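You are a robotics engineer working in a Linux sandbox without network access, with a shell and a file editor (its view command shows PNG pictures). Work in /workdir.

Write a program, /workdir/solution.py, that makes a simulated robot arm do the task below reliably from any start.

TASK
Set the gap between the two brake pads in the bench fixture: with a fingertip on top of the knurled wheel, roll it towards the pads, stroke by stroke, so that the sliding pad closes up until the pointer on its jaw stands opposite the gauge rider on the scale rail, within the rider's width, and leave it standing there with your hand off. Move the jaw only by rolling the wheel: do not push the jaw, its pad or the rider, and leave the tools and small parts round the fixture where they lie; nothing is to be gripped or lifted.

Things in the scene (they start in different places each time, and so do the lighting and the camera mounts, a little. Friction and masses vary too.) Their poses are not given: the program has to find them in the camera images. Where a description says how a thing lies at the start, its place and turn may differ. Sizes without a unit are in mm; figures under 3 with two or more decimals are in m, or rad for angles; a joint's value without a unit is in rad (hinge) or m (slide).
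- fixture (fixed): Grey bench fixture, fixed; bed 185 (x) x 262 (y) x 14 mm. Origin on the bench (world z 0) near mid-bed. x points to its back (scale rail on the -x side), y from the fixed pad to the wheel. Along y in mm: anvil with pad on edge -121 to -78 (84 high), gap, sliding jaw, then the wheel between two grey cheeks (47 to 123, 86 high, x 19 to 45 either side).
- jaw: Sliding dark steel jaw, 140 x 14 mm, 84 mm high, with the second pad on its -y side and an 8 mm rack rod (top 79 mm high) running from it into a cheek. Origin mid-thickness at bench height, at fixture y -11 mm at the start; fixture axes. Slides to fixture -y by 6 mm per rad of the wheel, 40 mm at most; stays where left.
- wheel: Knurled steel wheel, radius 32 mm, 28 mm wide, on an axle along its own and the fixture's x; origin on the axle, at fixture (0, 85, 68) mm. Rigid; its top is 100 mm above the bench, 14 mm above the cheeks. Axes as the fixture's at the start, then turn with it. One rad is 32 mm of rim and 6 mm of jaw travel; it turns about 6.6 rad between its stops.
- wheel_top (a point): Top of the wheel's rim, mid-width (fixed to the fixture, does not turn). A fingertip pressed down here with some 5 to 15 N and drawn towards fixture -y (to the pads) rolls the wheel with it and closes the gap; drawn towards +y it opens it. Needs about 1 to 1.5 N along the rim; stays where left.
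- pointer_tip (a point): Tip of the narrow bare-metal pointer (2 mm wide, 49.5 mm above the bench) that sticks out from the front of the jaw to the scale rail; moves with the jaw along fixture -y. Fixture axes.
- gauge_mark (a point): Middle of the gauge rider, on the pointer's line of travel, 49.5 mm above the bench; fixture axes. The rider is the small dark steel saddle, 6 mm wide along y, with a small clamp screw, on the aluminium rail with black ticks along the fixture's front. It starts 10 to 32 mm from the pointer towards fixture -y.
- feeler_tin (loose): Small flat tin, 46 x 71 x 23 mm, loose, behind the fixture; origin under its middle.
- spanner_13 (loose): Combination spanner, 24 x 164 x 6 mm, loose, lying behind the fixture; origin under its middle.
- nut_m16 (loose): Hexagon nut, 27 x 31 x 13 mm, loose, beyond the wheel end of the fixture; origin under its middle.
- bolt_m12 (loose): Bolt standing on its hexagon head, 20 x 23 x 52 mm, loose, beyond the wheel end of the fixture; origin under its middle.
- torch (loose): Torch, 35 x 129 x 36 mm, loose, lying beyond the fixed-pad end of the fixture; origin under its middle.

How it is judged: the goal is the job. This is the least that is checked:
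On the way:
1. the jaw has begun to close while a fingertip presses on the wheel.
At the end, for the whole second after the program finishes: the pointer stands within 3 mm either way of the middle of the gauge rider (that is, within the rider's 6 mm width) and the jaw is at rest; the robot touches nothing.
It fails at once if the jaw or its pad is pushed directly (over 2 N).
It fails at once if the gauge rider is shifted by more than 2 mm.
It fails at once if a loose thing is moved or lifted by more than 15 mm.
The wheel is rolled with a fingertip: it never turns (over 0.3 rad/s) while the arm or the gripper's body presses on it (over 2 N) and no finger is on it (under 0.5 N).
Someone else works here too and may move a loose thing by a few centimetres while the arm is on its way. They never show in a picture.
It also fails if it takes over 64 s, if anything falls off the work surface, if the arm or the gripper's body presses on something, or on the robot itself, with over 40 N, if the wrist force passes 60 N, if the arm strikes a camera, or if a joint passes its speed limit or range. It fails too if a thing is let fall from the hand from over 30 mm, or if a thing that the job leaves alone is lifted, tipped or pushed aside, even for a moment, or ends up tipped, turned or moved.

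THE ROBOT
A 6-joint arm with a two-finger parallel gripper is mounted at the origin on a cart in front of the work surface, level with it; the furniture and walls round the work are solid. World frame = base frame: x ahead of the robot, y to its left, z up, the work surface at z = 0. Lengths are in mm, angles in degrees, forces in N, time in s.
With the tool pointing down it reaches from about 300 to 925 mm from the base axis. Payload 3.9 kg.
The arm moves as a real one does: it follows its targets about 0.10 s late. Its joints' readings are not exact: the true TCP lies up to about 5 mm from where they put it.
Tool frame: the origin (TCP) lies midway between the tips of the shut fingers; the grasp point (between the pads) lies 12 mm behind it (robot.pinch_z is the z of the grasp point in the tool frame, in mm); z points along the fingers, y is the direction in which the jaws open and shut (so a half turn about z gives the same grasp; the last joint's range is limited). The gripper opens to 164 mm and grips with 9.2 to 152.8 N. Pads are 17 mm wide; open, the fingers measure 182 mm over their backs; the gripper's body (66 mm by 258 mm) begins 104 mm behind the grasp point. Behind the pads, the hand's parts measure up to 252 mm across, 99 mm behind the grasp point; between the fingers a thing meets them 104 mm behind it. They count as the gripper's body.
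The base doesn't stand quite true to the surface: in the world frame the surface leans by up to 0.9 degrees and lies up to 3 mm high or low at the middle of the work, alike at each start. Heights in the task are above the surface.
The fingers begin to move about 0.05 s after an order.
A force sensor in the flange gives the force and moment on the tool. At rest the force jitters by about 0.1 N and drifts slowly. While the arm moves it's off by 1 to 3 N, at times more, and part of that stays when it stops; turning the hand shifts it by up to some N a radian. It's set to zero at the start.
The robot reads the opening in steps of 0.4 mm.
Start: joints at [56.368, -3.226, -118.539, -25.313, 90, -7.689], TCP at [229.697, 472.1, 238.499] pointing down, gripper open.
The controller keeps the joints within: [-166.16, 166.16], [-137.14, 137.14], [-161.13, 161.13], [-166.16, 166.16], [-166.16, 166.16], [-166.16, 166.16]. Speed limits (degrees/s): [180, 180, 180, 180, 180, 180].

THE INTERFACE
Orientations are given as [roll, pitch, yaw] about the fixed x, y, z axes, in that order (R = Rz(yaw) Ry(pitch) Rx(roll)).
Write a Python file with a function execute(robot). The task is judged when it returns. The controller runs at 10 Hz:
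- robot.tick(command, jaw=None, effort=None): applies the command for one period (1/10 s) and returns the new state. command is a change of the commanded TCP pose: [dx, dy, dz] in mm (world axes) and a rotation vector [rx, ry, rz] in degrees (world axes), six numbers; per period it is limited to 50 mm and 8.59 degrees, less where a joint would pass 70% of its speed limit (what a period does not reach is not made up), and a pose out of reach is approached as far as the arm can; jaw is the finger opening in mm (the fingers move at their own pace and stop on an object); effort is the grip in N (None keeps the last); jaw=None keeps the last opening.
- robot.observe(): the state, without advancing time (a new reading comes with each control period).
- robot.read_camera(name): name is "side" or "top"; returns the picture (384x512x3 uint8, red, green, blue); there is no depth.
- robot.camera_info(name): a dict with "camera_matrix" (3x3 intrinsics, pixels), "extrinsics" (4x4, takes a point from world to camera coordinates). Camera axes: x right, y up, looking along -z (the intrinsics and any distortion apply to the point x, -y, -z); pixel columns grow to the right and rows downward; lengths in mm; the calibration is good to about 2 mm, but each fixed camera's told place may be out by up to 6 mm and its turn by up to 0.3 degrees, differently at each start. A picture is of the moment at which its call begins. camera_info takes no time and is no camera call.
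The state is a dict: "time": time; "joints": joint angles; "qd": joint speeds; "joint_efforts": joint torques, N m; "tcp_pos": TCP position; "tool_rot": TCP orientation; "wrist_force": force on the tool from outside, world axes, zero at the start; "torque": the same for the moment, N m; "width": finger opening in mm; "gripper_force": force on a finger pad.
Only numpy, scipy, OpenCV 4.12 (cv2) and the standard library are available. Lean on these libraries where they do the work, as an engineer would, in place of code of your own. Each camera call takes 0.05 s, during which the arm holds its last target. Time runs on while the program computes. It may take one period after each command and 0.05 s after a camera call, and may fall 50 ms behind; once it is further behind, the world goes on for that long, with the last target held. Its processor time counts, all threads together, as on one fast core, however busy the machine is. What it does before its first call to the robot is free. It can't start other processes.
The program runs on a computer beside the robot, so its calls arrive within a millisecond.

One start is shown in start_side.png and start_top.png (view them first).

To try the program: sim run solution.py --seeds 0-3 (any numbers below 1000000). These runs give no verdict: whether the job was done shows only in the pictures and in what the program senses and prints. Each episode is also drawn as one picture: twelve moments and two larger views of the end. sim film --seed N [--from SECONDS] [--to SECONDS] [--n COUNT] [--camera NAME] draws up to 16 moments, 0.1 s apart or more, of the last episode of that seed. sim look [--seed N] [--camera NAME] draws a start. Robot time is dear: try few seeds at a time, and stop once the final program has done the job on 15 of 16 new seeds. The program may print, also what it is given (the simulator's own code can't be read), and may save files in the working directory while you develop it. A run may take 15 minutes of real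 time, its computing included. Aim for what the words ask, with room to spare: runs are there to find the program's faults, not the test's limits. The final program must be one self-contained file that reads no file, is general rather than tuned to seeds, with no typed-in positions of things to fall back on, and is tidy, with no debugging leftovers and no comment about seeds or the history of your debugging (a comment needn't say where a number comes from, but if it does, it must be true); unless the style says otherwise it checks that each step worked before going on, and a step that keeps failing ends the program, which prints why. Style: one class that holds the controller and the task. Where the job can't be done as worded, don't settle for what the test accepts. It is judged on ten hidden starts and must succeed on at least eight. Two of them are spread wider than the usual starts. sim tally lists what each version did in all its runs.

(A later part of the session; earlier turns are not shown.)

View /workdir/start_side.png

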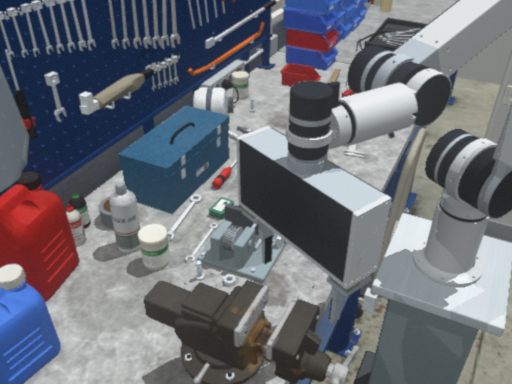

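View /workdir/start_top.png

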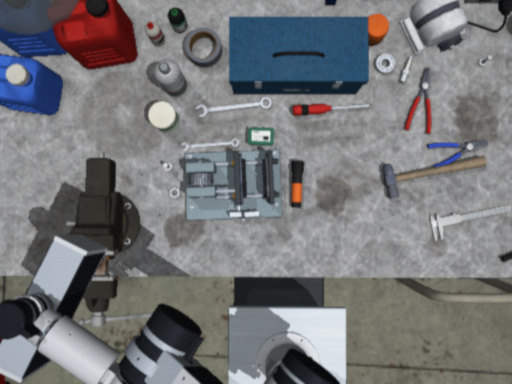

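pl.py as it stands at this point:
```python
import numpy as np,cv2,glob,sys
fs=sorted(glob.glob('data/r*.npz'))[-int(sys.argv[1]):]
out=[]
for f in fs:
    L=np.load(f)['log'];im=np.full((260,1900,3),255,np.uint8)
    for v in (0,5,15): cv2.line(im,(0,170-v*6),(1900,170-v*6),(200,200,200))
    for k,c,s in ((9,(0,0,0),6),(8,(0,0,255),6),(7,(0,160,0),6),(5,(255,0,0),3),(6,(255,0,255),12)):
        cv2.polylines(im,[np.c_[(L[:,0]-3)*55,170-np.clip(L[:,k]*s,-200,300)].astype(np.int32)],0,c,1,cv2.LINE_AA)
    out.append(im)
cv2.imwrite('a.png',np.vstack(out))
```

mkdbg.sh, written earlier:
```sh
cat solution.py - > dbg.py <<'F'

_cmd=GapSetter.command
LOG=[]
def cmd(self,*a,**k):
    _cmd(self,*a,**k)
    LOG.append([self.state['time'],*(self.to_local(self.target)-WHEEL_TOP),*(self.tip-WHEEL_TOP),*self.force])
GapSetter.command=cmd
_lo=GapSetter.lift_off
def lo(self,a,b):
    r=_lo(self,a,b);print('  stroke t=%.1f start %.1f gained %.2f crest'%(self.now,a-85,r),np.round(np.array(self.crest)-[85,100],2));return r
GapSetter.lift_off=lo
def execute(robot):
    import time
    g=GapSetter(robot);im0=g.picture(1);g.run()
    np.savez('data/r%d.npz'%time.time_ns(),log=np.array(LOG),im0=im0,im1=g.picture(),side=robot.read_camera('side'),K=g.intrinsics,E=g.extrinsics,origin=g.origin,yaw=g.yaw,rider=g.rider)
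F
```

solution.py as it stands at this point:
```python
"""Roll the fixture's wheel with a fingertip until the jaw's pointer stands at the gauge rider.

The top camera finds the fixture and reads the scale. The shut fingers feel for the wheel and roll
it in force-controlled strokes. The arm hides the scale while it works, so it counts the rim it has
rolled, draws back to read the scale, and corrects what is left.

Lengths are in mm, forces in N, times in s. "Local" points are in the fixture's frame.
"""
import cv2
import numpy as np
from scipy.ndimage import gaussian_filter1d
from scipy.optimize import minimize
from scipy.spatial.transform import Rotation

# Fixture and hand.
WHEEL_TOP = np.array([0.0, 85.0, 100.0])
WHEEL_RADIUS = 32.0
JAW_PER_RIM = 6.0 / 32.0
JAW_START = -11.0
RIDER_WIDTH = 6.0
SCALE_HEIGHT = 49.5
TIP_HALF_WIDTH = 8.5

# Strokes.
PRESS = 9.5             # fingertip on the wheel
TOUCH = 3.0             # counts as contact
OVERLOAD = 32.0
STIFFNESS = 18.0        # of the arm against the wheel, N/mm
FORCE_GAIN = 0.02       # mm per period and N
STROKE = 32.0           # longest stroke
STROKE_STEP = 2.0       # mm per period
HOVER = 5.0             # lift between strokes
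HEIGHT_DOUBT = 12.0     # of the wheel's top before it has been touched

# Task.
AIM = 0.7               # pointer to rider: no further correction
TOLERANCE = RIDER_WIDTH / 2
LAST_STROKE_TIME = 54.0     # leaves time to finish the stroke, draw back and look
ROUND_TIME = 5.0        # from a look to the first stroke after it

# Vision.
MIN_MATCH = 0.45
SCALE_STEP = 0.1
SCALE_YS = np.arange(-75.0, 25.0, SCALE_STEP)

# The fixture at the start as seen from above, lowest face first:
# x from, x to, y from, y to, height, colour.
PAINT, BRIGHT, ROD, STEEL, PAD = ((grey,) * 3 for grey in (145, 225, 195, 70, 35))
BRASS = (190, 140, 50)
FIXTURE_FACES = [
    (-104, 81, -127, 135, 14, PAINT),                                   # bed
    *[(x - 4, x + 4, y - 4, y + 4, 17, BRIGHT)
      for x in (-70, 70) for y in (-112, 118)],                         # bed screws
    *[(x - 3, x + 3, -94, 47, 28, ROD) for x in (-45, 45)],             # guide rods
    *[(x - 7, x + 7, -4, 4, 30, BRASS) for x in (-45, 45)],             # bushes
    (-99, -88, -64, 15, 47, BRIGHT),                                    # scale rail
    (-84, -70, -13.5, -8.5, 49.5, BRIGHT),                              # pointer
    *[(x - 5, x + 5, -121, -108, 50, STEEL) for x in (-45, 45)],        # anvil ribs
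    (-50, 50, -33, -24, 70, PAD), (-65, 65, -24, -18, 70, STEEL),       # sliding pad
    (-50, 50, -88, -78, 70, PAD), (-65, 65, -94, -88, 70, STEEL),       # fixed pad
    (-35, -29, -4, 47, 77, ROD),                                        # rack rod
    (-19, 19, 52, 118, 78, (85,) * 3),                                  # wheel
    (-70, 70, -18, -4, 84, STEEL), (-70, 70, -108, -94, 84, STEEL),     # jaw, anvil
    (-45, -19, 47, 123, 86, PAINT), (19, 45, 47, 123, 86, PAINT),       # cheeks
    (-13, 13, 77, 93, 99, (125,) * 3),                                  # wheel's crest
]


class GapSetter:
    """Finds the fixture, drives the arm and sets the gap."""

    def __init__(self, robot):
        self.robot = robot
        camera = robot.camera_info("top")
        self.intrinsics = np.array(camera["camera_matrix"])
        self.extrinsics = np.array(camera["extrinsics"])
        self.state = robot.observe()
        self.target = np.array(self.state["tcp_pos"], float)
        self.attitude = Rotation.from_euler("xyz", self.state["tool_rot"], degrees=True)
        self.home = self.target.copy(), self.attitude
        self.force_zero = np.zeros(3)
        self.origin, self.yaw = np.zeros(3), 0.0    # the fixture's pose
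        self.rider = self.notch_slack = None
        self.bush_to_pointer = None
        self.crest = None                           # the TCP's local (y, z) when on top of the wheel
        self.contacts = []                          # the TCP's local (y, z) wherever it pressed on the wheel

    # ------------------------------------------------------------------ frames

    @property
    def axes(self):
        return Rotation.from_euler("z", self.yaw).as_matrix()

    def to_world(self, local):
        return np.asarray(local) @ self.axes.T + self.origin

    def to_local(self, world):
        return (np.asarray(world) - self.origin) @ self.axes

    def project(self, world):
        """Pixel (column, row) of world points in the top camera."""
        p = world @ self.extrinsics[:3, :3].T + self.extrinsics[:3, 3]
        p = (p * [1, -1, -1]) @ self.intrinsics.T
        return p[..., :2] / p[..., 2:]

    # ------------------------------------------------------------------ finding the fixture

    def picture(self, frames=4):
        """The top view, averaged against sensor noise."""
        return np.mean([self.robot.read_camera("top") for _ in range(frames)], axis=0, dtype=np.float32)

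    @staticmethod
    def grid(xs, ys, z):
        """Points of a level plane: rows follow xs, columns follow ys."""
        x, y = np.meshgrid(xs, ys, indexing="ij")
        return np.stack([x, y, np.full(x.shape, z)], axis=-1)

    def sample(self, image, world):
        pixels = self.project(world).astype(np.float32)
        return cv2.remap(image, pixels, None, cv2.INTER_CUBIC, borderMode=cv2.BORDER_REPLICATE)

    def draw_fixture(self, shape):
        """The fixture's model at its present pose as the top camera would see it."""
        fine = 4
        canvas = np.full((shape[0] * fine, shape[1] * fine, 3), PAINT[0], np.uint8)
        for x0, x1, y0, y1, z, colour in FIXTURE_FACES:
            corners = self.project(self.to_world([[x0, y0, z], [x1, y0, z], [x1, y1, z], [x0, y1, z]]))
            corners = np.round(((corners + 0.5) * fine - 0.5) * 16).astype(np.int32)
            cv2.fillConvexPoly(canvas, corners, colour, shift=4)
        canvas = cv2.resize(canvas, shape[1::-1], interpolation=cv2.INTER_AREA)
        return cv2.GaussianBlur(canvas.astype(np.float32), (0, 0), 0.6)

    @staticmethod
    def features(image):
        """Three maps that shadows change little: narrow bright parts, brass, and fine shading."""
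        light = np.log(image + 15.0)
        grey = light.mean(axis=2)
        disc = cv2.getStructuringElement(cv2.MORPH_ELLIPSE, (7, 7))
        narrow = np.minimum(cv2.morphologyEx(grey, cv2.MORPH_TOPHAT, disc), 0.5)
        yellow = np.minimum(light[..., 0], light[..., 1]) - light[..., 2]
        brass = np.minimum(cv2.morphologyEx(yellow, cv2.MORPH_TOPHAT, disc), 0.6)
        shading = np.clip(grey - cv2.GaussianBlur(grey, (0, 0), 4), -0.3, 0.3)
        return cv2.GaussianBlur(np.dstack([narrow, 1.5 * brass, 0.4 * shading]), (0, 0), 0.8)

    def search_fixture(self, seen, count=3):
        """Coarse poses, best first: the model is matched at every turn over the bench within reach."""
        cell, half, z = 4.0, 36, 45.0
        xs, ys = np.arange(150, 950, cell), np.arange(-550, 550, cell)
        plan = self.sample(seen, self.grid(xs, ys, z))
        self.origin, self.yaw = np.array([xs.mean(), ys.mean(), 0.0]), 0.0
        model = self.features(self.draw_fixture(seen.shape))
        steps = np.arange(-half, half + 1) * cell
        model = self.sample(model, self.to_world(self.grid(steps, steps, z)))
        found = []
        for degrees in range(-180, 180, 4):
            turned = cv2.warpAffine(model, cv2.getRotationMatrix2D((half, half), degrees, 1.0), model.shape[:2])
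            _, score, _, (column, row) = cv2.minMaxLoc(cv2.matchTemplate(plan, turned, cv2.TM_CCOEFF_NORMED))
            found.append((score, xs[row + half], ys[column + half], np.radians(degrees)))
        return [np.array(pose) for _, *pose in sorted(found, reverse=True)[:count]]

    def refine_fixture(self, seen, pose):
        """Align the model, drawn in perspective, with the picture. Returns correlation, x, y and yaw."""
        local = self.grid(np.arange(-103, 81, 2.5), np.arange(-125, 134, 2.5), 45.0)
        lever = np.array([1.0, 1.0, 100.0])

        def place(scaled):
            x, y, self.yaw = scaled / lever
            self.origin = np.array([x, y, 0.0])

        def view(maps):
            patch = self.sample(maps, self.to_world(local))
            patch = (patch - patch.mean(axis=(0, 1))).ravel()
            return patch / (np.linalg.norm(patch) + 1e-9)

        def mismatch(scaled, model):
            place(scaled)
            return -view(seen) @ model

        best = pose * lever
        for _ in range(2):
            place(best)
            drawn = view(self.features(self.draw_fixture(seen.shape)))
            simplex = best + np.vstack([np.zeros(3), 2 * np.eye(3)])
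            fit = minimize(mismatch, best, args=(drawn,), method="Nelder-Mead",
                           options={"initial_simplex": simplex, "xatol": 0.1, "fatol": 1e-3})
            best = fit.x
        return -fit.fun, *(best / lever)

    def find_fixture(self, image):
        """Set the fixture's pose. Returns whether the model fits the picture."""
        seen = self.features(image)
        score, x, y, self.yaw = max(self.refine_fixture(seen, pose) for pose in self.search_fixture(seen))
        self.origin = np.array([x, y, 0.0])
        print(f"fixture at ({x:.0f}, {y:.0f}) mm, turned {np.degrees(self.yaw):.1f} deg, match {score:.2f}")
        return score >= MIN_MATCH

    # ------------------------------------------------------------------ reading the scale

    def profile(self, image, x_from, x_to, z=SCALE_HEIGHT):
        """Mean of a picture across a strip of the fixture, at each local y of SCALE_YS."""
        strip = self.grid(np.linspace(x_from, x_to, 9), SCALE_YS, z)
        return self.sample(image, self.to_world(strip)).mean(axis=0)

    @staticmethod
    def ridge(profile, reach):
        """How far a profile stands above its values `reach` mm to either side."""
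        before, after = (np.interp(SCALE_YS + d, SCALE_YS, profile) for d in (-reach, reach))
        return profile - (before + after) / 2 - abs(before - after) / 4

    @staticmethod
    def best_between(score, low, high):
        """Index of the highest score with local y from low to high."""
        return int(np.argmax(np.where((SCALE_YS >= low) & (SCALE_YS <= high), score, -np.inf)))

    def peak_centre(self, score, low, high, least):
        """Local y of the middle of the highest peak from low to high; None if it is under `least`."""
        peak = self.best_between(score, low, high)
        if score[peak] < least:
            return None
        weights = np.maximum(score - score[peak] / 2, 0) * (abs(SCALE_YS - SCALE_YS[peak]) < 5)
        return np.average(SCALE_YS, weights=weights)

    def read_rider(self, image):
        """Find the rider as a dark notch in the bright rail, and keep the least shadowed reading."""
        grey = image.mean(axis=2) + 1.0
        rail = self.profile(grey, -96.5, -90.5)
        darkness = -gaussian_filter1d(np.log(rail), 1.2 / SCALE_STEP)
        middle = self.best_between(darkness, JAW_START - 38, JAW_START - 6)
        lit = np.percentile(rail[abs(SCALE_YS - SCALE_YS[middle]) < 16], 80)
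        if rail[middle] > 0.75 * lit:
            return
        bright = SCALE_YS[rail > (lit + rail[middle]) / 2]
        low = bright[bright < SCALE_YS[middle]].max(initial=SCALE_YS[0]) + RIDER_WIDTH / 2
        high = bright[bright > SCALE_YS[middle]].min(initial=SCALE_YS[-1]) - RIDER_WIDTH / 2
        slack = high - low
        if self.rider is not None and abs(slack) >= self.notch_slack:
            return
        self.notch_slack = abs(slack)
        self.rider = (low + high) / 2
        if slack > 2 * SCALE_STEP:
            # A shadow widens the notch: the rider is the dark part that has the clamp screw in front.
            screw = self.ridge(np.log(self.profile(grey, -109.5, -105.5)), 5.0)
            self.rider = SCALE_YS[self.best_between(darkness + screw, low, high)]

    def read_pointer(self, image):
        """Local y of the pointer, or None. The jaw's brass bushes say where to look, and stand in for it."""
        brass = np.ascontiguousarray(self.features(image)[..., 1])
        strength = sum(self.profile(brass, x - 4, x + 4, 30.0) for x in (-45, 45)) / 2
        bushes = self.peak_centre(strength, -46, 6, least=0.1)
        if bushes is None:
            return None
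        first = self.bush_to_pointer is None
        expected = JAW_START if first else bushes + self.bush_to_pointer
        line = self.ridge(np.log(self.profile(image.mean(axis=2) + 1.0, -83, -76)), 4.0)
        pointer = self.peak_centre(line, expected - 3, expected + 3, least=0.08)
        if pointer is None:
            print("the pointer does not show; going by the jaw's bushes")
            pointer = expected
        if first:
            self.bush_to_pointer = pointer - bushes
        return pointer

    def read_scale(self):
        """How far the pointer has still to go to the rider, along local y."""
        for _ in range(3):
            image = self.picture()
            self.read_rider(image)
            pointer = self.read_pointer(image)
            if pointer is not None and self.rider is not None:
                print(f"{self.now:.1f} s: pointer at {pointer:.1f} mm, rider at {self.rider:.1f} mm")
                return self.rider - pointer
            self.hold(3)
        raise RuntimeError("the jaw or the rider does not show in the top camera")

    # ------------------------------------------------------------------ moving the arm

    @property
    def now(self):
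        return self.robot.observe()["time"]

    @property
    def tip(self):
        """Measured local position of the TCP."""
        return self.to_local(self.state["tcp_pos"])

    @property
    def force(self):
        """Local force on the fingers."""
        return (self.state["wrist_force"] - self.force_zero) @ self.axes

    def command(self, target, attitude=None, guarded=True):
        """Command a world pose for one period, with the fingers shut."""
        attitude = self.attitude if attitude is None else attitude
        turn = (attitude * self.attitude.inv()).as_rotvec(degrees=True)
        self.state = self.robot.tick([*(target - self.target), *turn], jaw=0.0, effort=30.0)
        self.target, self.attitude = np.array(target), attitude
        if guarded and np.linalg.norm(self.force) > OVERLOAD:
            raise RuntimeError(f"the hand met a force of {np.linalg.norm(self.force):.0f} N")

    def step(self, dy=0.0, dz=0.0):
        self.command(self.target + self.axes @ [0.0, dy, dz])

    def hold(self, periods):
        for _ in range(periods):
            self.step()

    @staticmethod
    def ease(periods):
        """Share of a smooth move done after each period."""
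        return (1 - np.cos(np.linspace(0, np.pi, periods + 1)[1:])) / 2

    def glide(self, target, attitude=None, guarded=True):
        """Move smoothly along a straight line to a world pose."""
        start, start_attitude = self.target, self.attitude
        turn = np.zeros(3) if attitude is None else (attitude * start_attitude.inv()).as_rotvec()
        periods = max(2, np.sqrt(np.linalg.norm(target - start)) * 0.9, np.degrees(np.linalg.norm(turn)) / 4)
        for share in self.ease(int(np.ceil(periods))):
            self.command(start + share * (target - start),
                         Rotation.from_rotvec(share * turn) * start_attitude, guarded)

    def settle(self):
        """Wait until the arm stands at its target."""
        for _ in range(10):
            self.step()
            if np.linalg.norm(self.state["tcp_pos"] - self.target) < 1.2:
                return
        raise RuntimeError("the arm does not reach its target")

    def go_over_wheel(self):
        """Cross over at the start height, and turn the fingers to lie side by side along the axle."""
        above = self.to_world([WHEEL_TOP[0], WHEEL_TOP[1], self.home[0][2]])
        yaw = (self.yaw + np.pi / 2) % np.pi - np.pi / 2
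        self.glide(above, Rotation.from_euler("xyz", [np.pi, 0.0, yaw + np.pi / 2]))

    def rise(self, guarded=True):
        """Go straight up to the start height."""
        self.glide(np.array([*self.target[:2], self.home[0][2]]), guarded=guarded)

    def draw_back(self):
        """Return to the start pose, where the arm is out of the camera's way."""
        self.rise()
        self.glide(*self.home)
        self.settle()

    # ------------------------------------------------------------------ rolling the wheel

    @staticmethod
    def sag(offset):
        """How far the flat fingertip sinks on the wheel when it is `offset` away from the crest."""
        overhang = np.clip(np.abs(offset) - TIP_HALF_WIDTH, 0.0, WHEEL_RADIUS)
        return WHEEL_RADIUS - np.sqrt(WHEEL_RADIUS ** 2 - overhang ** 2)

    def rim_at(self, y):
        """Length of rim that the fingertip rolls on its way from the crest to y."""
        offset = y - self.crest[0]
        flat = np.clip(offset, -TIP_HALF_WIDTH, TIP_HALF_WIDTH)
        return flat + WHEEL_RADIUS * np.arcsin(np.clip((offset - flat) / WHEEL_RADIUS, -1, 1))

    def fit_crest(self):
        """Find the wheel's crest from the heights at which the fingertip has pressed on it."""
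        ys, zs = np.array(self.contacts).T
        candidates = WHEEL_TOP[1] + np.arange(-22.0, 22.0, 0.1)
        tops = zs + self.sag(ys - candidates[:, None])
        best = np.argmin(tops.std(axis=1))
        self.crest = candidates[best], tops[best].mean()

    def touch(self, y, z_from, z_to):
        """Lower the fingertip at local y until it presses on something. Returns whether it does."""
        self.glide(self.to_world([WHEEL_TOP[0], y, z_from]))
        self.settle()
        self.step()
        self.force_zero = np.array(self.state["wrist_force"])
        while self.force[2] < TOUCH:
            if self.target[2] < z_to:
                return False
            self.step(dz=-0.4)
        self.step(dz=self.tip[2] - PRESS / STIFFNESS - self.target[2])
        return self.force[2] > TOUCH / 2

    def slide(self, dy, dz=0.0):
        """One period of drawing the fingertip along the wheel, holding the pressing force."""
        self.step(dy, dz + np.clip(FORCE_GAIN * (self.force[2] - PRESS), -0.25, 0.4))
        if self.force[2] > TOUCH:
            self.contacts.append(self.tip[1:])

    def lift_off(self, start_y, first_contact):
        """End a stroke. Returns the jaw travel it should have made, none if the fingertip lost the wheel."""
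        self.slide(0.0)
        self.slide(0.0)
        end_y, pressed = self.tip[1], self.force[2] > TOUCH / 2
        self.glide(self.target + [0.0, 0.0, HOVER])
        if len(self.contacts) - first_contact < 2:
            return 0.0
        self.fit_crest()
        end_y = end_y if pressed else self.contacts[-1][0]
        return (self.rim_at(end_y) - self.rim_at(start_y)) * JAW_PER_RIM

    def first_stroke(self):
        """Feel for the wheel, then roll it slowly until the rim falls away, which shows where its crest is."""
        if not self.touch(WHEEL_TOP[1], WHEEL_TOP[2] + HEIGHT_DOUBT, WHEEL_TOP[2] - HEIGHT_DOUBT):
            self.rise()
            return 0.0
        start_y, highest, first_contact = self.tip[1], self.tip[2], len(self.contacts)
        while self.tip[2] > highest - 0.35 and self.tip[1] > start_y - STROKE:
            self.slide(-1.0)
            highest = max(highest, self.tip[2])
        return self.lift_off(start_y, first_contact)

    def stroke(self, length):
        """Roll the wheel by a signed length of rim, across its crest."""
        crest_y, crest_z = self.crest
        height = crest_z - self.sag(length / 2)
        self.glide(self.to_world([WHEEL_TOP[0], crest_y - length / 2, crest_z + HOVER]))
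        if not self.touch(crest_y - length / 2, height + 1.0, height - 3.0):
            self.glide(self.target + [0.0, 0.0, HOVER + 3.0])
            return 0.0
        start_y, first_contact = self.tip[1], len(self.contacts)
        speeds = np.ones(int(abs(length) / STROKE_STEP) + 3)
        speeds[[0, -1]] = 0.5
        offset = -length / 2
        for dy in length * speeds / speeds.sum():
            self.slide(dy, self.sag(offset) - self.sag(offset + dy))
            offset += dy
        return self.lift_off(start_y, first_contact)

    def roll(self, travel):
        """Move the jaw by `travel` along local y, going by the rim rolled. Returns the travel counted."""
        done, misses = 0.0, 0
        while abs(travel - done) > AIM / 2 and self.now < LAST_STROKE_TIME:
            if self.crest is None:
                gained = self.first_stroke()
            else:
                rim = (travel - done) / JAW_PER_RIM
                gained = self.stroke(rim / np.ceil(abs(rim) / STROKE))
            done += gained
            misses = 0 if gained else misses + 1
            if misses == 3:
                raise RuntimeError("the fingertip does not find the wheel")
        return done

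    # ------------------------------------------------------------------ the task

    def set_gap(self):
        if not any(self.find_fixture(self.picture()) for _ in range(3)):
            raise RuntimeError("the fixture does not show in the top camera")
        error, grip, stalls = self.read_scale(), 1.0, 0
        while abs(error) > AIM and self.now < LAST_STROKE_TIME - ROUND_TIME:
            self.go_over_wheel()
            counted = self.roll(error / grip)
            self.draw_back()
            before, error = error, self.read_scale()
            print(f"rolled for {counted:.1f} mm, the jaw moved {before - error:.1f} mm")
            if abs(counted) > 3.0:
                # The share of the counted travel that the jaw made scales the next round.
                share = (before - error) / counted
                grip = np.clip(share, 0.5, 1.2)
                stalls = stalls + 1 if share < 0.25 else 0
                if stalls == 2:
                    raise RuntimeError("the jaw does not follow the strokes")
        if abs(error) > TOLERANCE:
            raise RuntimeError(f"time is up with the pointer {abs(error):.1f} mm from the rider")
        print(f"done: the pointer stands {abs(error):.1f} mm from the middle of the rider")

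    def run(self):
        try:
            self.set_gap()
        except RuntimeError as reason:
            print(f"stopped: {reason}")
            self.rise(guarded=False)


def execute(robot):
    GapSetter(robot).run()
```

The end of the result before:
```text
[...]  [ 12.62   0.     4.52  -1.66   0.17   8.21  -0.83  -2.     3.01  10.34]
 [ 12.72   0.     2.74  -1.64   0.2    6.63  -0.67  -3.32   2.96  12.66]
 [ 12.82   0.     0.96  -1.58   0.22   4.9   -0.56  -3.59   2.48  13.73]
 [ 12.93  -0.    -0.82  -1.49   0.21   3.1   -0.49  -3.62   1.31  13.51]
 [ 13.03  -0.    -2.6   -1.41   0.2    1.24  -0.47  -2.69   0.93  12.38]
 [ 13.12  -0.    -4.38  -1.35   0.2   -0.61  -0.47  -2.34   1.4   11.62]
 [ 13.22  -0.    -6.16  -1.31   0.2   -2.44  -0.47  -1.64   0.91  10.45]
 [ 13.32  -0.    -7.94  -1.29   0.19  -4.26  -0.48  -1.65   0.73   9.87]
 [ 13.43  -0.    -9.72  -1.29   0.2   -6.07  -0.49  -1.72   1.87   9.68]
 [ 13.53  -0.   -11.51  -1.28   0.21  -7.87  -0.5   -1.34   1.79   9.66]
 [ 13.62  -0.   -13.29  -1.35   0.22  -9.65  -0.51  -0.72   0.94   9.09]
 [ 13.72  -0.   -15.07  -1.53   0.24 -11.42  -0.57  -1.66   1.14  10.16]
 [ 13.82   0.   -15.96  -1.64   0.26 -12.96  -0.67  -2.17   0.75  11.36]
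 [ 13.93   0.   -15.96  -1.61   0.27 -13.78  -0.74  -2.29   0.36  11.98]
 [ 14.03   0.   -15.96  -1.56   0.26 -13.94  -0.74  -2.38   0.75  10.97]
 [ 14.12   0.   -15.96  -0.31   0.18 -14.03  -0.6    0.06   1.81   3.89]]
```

```bash
cd /workdir; cat > fit.py <<'E'
import numpy as np,glob
from scipy.optimize import least_squares
for f in sorted(glob.glob('data/r*.npz')):
    L=np.load(f)['log'];L=L[(L[:,9]>4)&(L[:,6]<12)];y,z,F=L[:,5],L[:,6],L[:,9]
    def res(p):
        o=np.clip(abs(y-p[0])-p[2],0,31);return p[1]-(32-np.sqrt(32**2-o**2))-p[3]*(F-9.5)+p[4]*(y-p[0])-z
    r=least_squares(res,[y.mean(),z.max(),7,.01,0]);print(r.x.round(4),r.fun.std().round(3))
E
python3 fit.py
```

```text
[-1.21068e+01 -1.37600e+00  6.94180e+00  1.63000e-02  6.60000e-03] 0.014
[-3.9081 -0.4739  7.0078  0.0269  0.0083] 0.02
```

```bash
cd /workdir; python3 - <<'E'
s=open('solution.py').read()
def rep(a,b):
    global s
    assert s.count(a)==1,a
    s=s.replace(a,b)
rep("TIP_HALF_WIDTH = 8.5\n","TIP_HALF_WIDTH = 7.0    # of the fingertips' flat end, along the stroke\n")
rep("FORCE_GAIN = 0.02       # mm per period and N\nSTROKE = 32.0           # longest stroke\nSTROKE_STEP = 2.0       # mm per period\n",
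"""GIVE = 0.02             # of the contact, as the joints' readings show it, mm/N
FORCE_GAIN = 0.02       # mm per period and N
SIDE_GAIN = 0.01        # the same along the axle
STROKE = 28.0           # longest stroke once the crest is known
FEELING_STROKE = 36.0   # longest stroke while looking for it
STROKE_STEP = 2.0       # mm per period
FEELING_STEP = 1.0
""")
rep("HEIGHT_DOUBT = 12.0     # of the wheel's top before it has been touched\n",
"HEIGHT_DOUBT = 12.0     # of the wheel's top before it has been touched\nLANES = (0.0, 14.0, -14.0)  # where along the axle to feel for the wheel, in turn\n")
rep("""LAST_STROKE_TIME = 54.0     # leaves time to finish the stroke, draw back and look
ROUND_TIME = 5.0        # from a look to the first stroke after it
""","""LIFT_TIME = 58.0        # the fingertip leaves the wheel by then, to draw back and look
STROKE_TIME = 5.0       # allowed for one stroke
APPROACH_TIME = 4.0     # from a look to the first stroke after it
""")
rep("        self.crest = None  ","        self.lane = LANES[0]                        # the TCP's local x during strokes\n        self.crest = None  ")
rep("""    def step(self, dy=0.0, dz=0.0):
        self.command(self.target + self.axes @ [0.0, dy, dz])""","""    def step(self, dx=0.0, dy=0.0, dz=0.0):
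        self.command(self.target + self.axes @ [dx, dy, dz])""")
i=s.index("    def touch(");j=s.index("    # ------------------------------------------------------------------ the task")
s=s[:i]+'''    def touch(self, y, z_from, z_to):
        """Lower the fingertip at local y until it presses on something. Returns whether it does."""
        self.glide(self.to_world([self.lane, y, z_from]))
        self.settle()
        self.step()
        self.force_zero = np.array(self.state["wrist_force"])
        while self.force[2] < TOUCH:
            if self.target[2] < z_to or self.now > LIFT_TIME:
                return False
            self.step(dz=-0.4)
        self.step(dz=self.tip[2] - PRESS / STIFFNESS - self.target[2])
        return self.force[2] > TOUCH / 2

    def pace(self, last, top):
        """Length of a stroke's next step: it grows gently, and shrinks while the pressing force is off."""
        share = np.clip(1.25 - abs(self.force[2] - PRESS) / 5.0, 0.2, 1.0)
        return min(share * top, last + top / 4)

    def slide(self, dy, dz=0.0):
        """One period of drawing the fingertip along the wheel, holding the pressing force."""
        dx = np.clip(SIDE_GAIN * self.force[0], -0.1, 0.1)
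        self.step(dx, dy, dz + np.clip(FORCE_GAIN * (self.force[2] - PRESS), -0.25, 0.4))
        if self.force[2] > TOUCH:
            self.contacts.append((self.tip[1], self.tip[2] + GIVE * (self.force[2] - PRESS)))

    def lift_off(self):
        """End a stroke. Returns the local y at which the fingertip left the wheel."""
        self.slide(0.0)
        self.slide(0.0)
        end_y = self.contacts[-1][0] if self.contacts else self.tip[1]
        self.glide(self.target + [0.0, 0.0, HOVER])
        return end_y

    def jaw_travel(self, start_y, end_y):
        return (self.rim_at(end_y) - self.rim_at(start_y)) * JAW_PER_RIM

    def feeling_stroke(self):
        """Feel for the wheel and roll it slowly until the rim falls away, which shows where its crest is.

        Returns the jaw travel made, or None if there was no wheel under the fingertip.
        """
        self.contacts = []
        if not self.touch(WHEEL_TOP[1], WHEEL_TOP[2] + HEIGHT_DOUBT, WHEEL_TOP[2] - HEIGHT_DOUBT):
            return None
        start_y, step, fall = self.tip[1], 0.0, 0.0
        while fall < 0.3:
            if self.tip[1] < start_y - FEELING_STROKE or self.force[1] > PRESS or self.now > LIFT_TIME:
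                return None
            step = self.pace(step, FEELING_STEP)
            self.slide(-step)
            if len(self.contacts) >= 8:
                fall = max(z for _, z in self.contacts[3:]) - self.contacts[-1][1]
            if self.target[2] < self.tip[2] - 3.0 or self.tip[2] < WHEEL_TOP[2] - 1.5 * HEIGHT_DOUBT:
                return None
        end_y = self.lift_off()
        self.fit_crest()
        return self.jaw_travel(start_y, end_y)

    def find_wheel(self):
        """Make the first stroke, in another lane if it misses. Returns the jaw travel made."""
        for self.lane in LANES:
            travel = self.feeling_stroke()
            if travel is not None:
                return travel
            print(f"no wheel under the fingertip {self.lane:.0f} mm along the axle")
            self.glide(np.array([*self.target[:2], WHEEL_TOP[2] + HEIGHT_DOUBT]))
            if self.now > LIFT_TIME - 2 * STROKE_TIME:
                break
        raise RuntimeError("the fingertip does not find the wheel")

    def stroke(self, length):
        """Roll the wheel across its crest by a signed length of rim. Returns the jaw travel made, or None."""
        crest_y, crest_z = self.crest
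        offset, height = -length / 2, crest_z - self.sag(length / 2)
        self.glide(self.to_world([self.lane, crest_y + offset, crest_z + HOVER]))
        if not self.touch(crest_y + offset, height + 1.0, height - 3.0):
            self.glide(self.target + [0.0, 0.0, HOVER + 3.0])
            return None
        start_y, known = self.tip[1], len(self.contacts)
        left, step = abs(length), 0.0
        while left > 0 and self.now < LIFT_TIME:
            step = min(self.pace(step, STROKE_STEP), left)
            dy = np.copysign(step, length)
            self.slide(dy, self.sag(offset) - self.sag(offset + dy))
            offset, left = offset + dy, left - step
        end_y = self.lift_off()
        if len(self.contacts) == known:
            return None
        self.fit_crest()
        return self.jaw_travel(start_y, end_y)

    def roll(self, travel):
        """Move the jaw by `travel` along local y, going by the rim rolled. Returns the travel counted."""
        done = self.find_wheel() if self.crest is None else 0.0
        misses = 0
        while abs(travel - done) > AIM / 2 and self.now < LIFT_TIME - STROKE_TIME:
            rim = (travel - done) / JAW_PER_RIM
            gained = self.stroke(rim / np.ceil(abs(rim) / STROKE))
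            if gained is None:
                misses += 1
                if misses == 3:
                    raise RuntimeError("the fingertip keeps losing the wheel")
            else:
                done += gained
        return done

'''+s[j:]
rep("self.now < LAST_STROKE_TIME - ROUND_TIME","self.now < LIFT_TIME - STROKE_TIME - APPROACH_TIME")
open('solution.py','w').write(s)
m=open('mkdbg.sh').read()
m=m.replace("_lo=GapSetter.lift_off","_lo=GapSetter.jaw_travel").replace("GapSetter.lift_off=lo","GapSetter.jaw_travel=lo")
m=m.replace("r=_lo(self,a,b);","r=_lo(self,a,b)\n    if not hasattr(self,'sidepic'): self.sidepic=self.robot.read_camera('side')\n    ").replace("side=robot.read_camera('side')","side=getattr(g,'sidepic',0)")
open('mkdbg.sh','w').write(m)
E
rm data/r*; sh mkdbg.sh; sim run dbg.py --seeds 1,11,20,23 || sim run dbg.py --seeds 1-1; python3 pl.py 4
```

View /workdir/a.png

```text
seed 1: ran (26.54 s, 0.84 s of it while the program computed)
  peaks (forces smoothed over 0.04 s; joint_speed as a share of its limit): {'wrist_N': 17.86, 'joint_speed': 0.42}
  printed:
    fixture at (481, 83) mm, turned 15.2 deg, match 0.70
    1.3 s: pointer at -11.7 mm, rider at -28.1 mm
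      stroke t=11.5 start 0.1 gained -4.41 crest [-11.4   -1.39]
      stroke t=14.9 start -0.7 gained -3.78 crest [-11.4   -1.39]
      stroke t=18.3 start -0.4 gained -3.95 crest [-11.4   -1.39]
      stroke t=21.7 start -0.1 gained -4.01 crest [-11.4   -1.39]
    25.0 s: pointer at -28.0 mm, rider at -28.1 mm
    rolled for -16.2 mm, the jaw moved -16.2 mm
    done: the pointer stands 0.1 mm from the middle of the rider
seed 11: ran (25.1 s, 0.7 s of it while the program computed)
  peaks (forces smoothed over 0.04 s; joint_speed as a share of its limit): {'wrist_N': 14.55, 'joint_speed': 0.25}
  printed:
    fixture at (494, 87) mm, turned -21.9 deg, match 0.72
    1.1 s: pointer at -11.2 mm, rider at -24.8 mm
      stroke t=10.0 start 0.3 gained -2.07 crest [ 1.8  -1.16]
      stroke t=13.4 start 12.7 gained -3.66 crest [ 1.7  -1.17]
      stroke t=16.8 start 12.9 gained -3.74 crest [ 1.8  -1.17]
      stroke t=20.3 start 13.6 gained -3.98 crest [ 1.8  -1.17]
    23.6 s: pointer at -24.4 mm, rider at -24.8 mm
    rolled for -13.4 mm, the jaw moved -13.3 mm
    done: the pointer stands 0.4 mm from the middle of the rider
seed 20: ran (28.4 s, 0.7 s of it while the program computed)
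  peaks (forces smoothed over 0.04 s; joint_speed as a share of its limit): {'wrist_N': 15.66, 'joint_speed': 0.34}
  printed:
    fixture at (510, 70) mm, turned -1.8 deg, match 0.61
    1.1 s: pointer at -11.3 mm, rider at -29.3 mm
      stroke t=9.7 start 0.2 gained -1.50 crest [ 4.1  -1.17]
      stroke t=13.0 start 15.3 gained -3.90 crest [ 4.3  -1.15]
      stroke t=16.5 start 16.0 gained -3.99 crest [ 4.3  -1.15]
      stroke t=20.0 start 16.2 gained -4.10 crest [ 4.3  -1.15]
      stroke t=23.6 start 16.8 gained -4.30 crest [ 4.3  -1.15]
    26.9 s: pointer at -28.7 mm, rider at -29.3 mm
    rolled for -17.8 mm, the jaw moved -17.4 mm
    done: the pointer stands 0.6 mm from the middle of the rider
seed 23: ran (32.39 s, 0.69 s of it while the program computed)
  peaks (forces smoothed over 0.04 s; joint_speed as a share of its limit): {'wrist_N': 13.13, 'joint_speed': 0.29}
  printed:
    fixture at (507, 15) mm, turned -18.8 deg, match 0.72
    1.1 s: pointer at -11.3 mm, rider at -35.3 mm
      stroke t=9.8 start 0.2 gained -2.23 crest [ 0.3  -0.21]
      stroke t=13.3 start 12.5 gained -4.16 crest [ 0.3  -0.22]
      stroke t=16.8 start 12.7 gained -4.19 crest [ 0.3  -0.21]
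      stroke t=20.3 start 12.8 gained -4.28 crest [ 0.3  -0.21]
      stroke t=23.9 start 13.1 gained -4.36 crest [ 0.3  -0.22]
      stroke t=27.5 start 13.7 gained -4.59 crest [ 0.3  -0.22]
    30.9 s: pointer at -35.0 mm, rider at -35.3 mm
    rolled for -23.8 mm, the jaw moved -23.7 mm
    done: the pointer stands 0.3 mm from the middle of the rider
seed 1 drawn, picture: /workdir/pics/film_31_1.png
seed 11 drawn, picture: /workdir/pics/film_31_11.png
seed 20 drawn, picture: /workdir/pics/film_31_20.png
seed 23 drawn, picture: /workdir/pics/film_31_23.png
4 run
```

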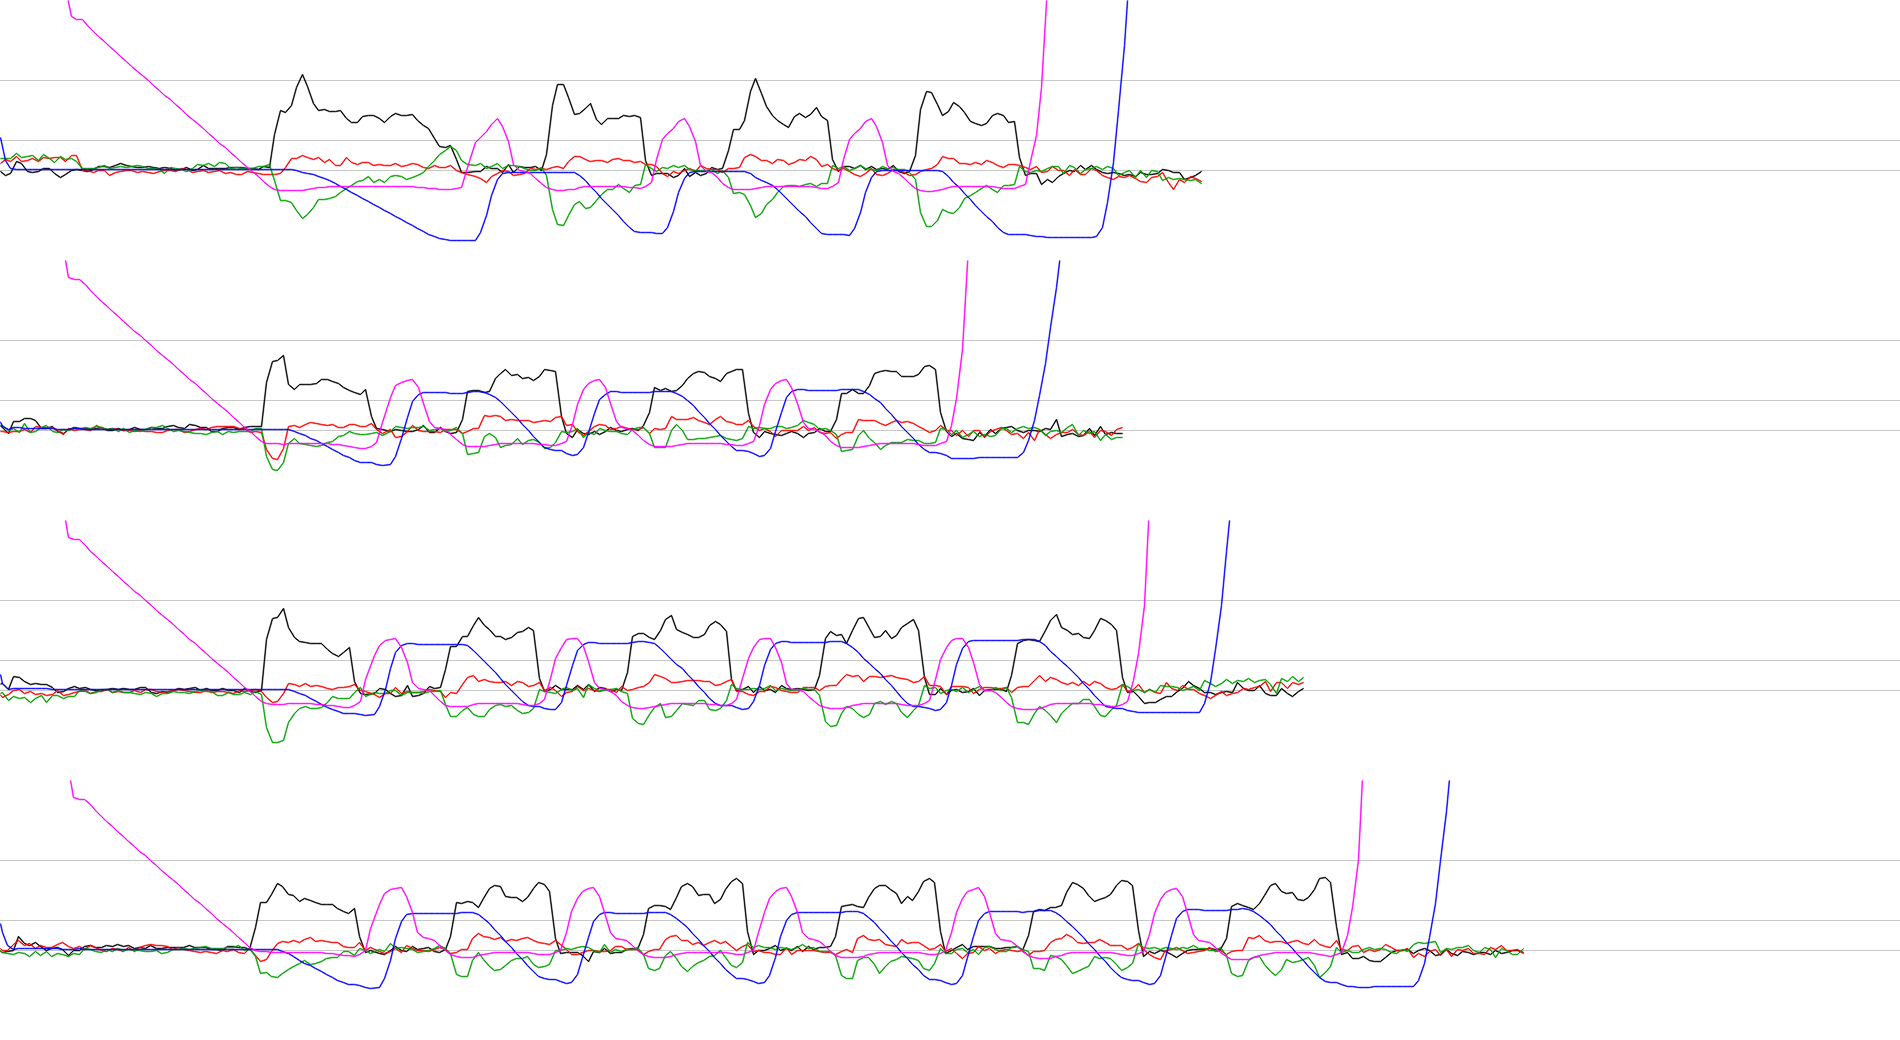

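```bash
cd /workdir; rm data/r*; 
(cat dbg.py; echo "WHEEL_TOP[1]+=18") > st1.py
(cat dbg.py; echo "WHEEL_TOP[1]-=14") > st2.py
(cat dbg.py; echo "LANES=(28.0,14.0,-14.0);HEIGHT_DOUBT=15.0") > st3.py
(cat dbg.py; echo "JAW_PER_RIM*=0.85") > st4.py
sim run st1.py --seeds 23; sim run st2.py --seeds 20; sim run st3.py --seeds 11; sim run st4.py --seeds 0; python3 pl.py 4
```

View /workdir/a.png

```text
seed 23: ran (32.29 s, 0.69 s of it while the program computed)
  peaks (forces smoothed over 0.04 s; joint_speed as a share of its limit): {'wrist_N': 15.95, 'joint_speed': 0.29}
  printed:
    fixture at (507, 15) mm, turned -18.8 deg, match 0.72
    1.1 s: pointer at -11.3 mm, rider at -35.3 mm
      stroke t=12.9 start 18.2 gained -5.70 crest [ 0.2 -0.2]
      stroke t=16.5 start 13.0 gained -4.39 crest [ 0.3  -0.21]
      stroke t=20.1 start 13.3 gained -4.43 crest [ 0.3  -0.21]
      stroke t=23.7 start 13.5 gained -4.53 crest [ 0.3  -0.21]
      stroke t=27.4 start 14.1 gained -4.74 crest [ 0.3  -0.21]
    30.8 s: pointer at -35.1 mm, rider at -35.3 mm
    rolled for -23.8 mm, the jaw moved -23.8 mm
    done: the pointer stands 0.2 mm from the middle of the rider
seed 23 drawn, picture: /workdir/pics/film_32_23.png
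1 run
seed 20: ran (29.0 s, 0.7 s of it while the program computed)
  peaks (forces smoothed over 0.04 s; joint_speed as a share of its limit): {'wrist_N': 12.07, 'joint_speed': 0.35}
  printed:
    fixture at (510, 70) mm, turned -1.8 deg, match 0.61
    1.1 s: pointer at -11.3 mm, rider at -29.3 mm
      stroke t=10.6 start -13.8 gained -1.01 crest [ 3.   -1.34]
      stroke t=14.0 start 14.6 gained -4.07 crest [ 3.5  -1.14]
      stroke t=17.3 start 15.2 gained -4.06 crest [ 3.5  -1.14]
      stroke t=20.7 start 15.5 gained -4.20 crest [ 3.5  -1.14]
      stroke t=24.2 start 16.1 gained -4.43 crest [ 3.6  -1.13]
    27.5 s: pointer at -28.8 mm, rider at -29.3 mm
    rolled for -17.8 mm, the jaw moved -17.5 mm
    done: the pointer stands 0.5 mm from the middle of the rider
seed 20 drawn, picture: /workdir/pics/film_33_20.png
1 run
seed 11: ran (25.7 s, 0.7 s of it while the program computed)
  peaks (forces smoothed over 0.04 s; joint_speed as a share of its limit): {'wrist_N': 11.41, 'joint_speed': 0.24}
  printed:
    fixture at (494, 87) mm, turned -21.9 deg, match 0.72
    1.1 s: pointer at -11.2 mm, rider at -24.8 mm
      stroke t=10.5 start 0.3 gained -1.99 crest [ 2.  -1.1]
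      stroke t=13.9 start 12.9 gained -3.66 crest [ 1.7  -1.11]
      stroke t=17.3 start 12.9 gained -3.76 crest [ 1.6  -1.12]
      stroke t=20.8 start 13.5 gained -4.04 crest [ 1.6  -1.12]
    24.2 s: pointer at -24.5 mm, rider at -24.8 mm
    rolled for -13.4 mm, the jaw moved -13.4 mm
    done: the pointer stands 0.3 mm from the middle of the rider
seed 11 drawn, picture: /workdir/pics/film_34_11.png
1 run
seed 0: ran (49.52 s, 0.72 s of it while the program computed)
  peaks (forces smoothed over 0.04 s; joint_speed as a share of its limit): {'wrist_N': 13.88, 'joint_speed': 0.26}
  printed:
    fixture at (497, 40) mm, turned -22.8 deg, match 0.77
    1.2 s: pointer at -10.8 mm, rider at -39.3 mm
      stroke t=10.3 start 0.2 gained -2.56 crest [-3.4  -0.48]
      stroke t=13.9 start 10.5 gained -4.13 crest [-3.3  -0.47]
      stroke t=17.7 start 11.0 gained -4.20 crest [-3.3  -0.47]
      stroke t=21.5 start 11.1 gained -4.23 crest [-3.3  -0.48]
      stroke t=25.3 start 11.3 gained -4.28 crest [-3.3  -0.48]
      stroke t=28.6 start 6.8 gained -2.86 crest [-3.3  -0.48]
      stroke t=31.8 start 7.1 gained -2.93 crest [-3.3  -0.48]
      stroke t=35.2 start 7.6 gained -3.12 crest [-3.3  -0.48]
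    38.6 s: pointer at -44.0 mm, rider at -39.3 mm
    rolled for -28.3 mm, the jaw moved -33.2 mm
      stroke t=44.6 start -15.7 gained 3.97 crest [-3.3  -0.48]
    48.0 s: pointer at -39.4 mm, rider at -39.3 mm
    rolled for 4.0 mm, the jaw moved 4.6 mm
    done: the pointer stands 0.1 mm from the middle of the rider
seed 0 drawn, picture: /workdir/pics/film_35_0.png
1 run
```

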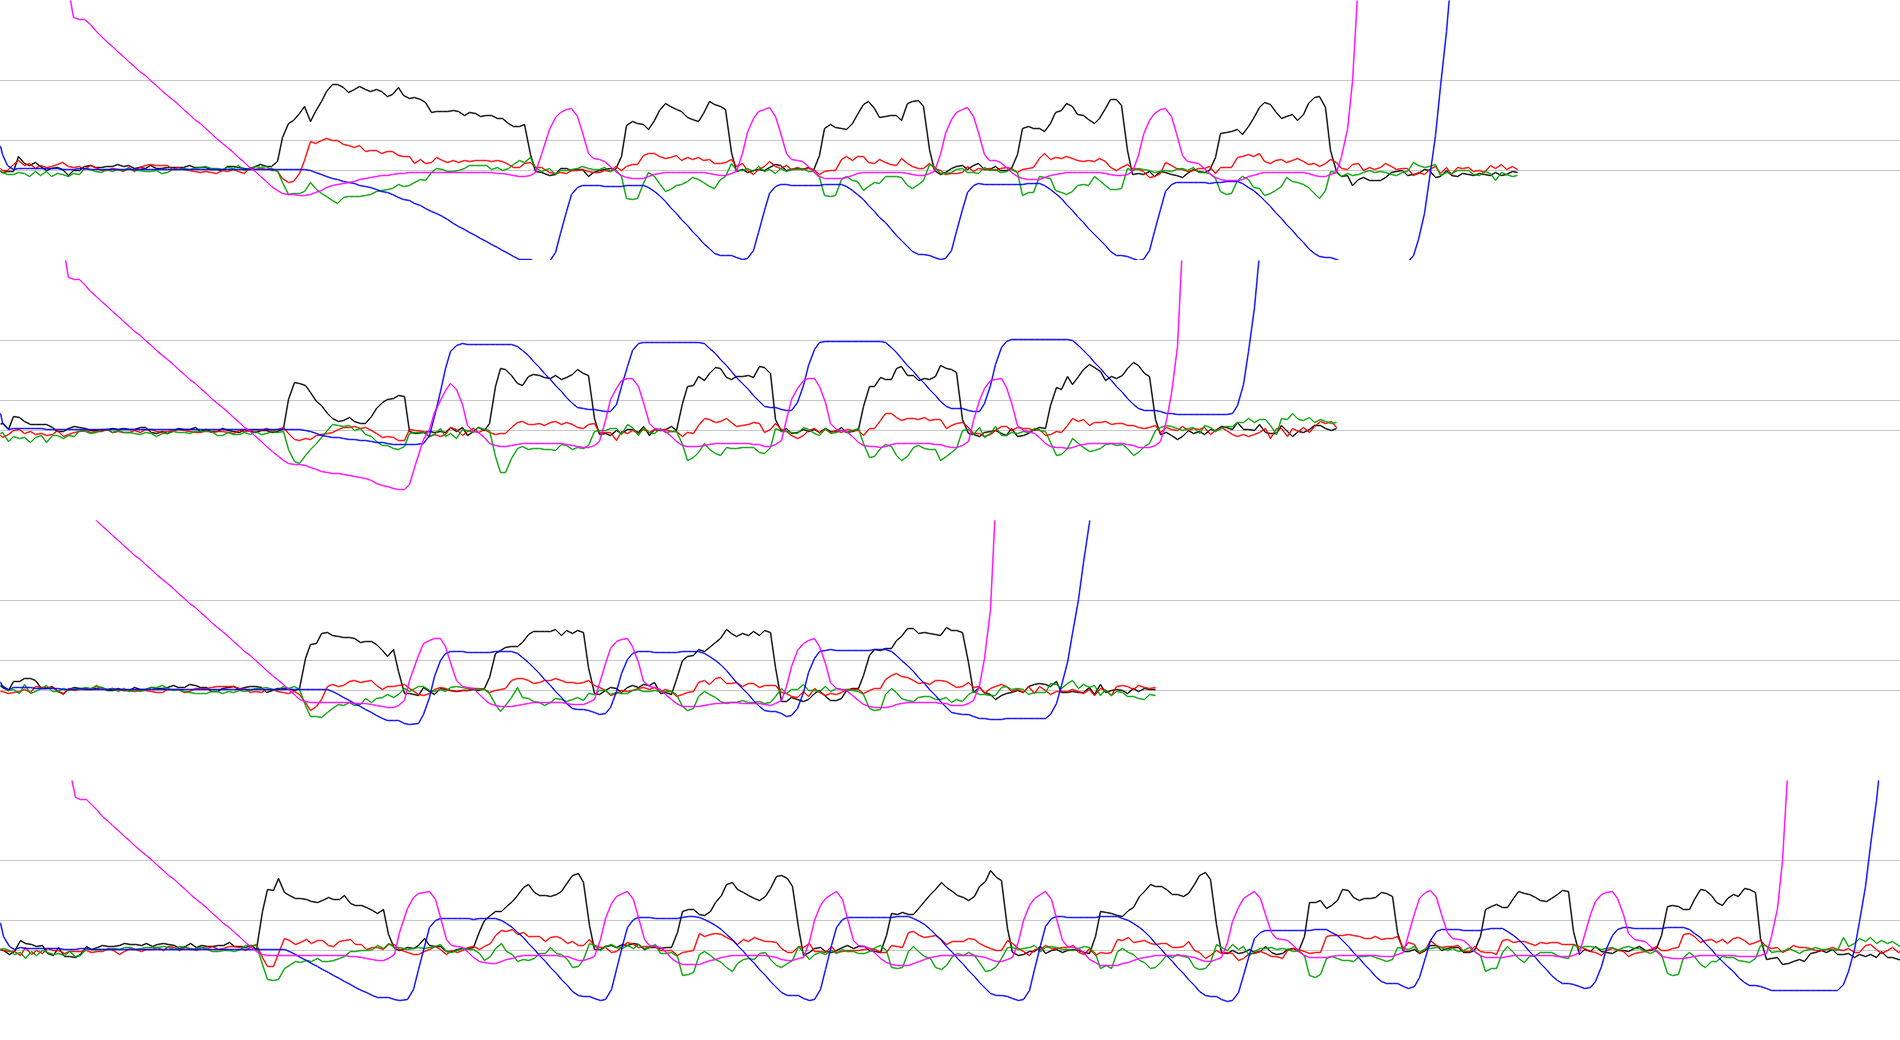

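```bash
cd /workdir; (cat dbg.py; echo "LANES=(-28.0,0.0,14.0);HEIGHT_DOUBT=17.0") > st3.py; sim run st3.py --seeds 11; python3 pl.py 1
```

View /workdir/a.png

```text
seed 11: ran (38.5 s, 0.7 s of it while the program computed)
  peaks (forces smoothed over 0.04 s; joint_speed as a share of its limit): {'wrist_N': 22.02, 'joint_speed': 0.25}
  printed:
    fixture at (494, 87) mm, turned -21.9 deg, match 0.72
    1.1 s: pointer at -11.2 mm, rider at -24.8 mm
    no wheel under the fingertip -28 mm along the axle
      stroke t=23.4 start 0.2 gained -2.04 crest [ 1.8  -1.15]
      stroke t=26.8 start 12.7 gained -3.65 crest [ 1.7  -1.16]
      stroke t=30.2 start 13.0 gained -3.77 crest [ 1.7  -1.16]
      stroke t=33.7 start 13.5 gained -3.98 crest [ 1.7  -1.16]
    37.0 s: pointer at -24.5 mm, rider at -24.8 mm
    rolled for -13.4 mm, the jaw moved -13.3 mm
    done: the pointer stands 0.3 mm from the middle of the rider
seed 11 drawn, picture: /workdir/pics/film_36_11.png
1 run
```

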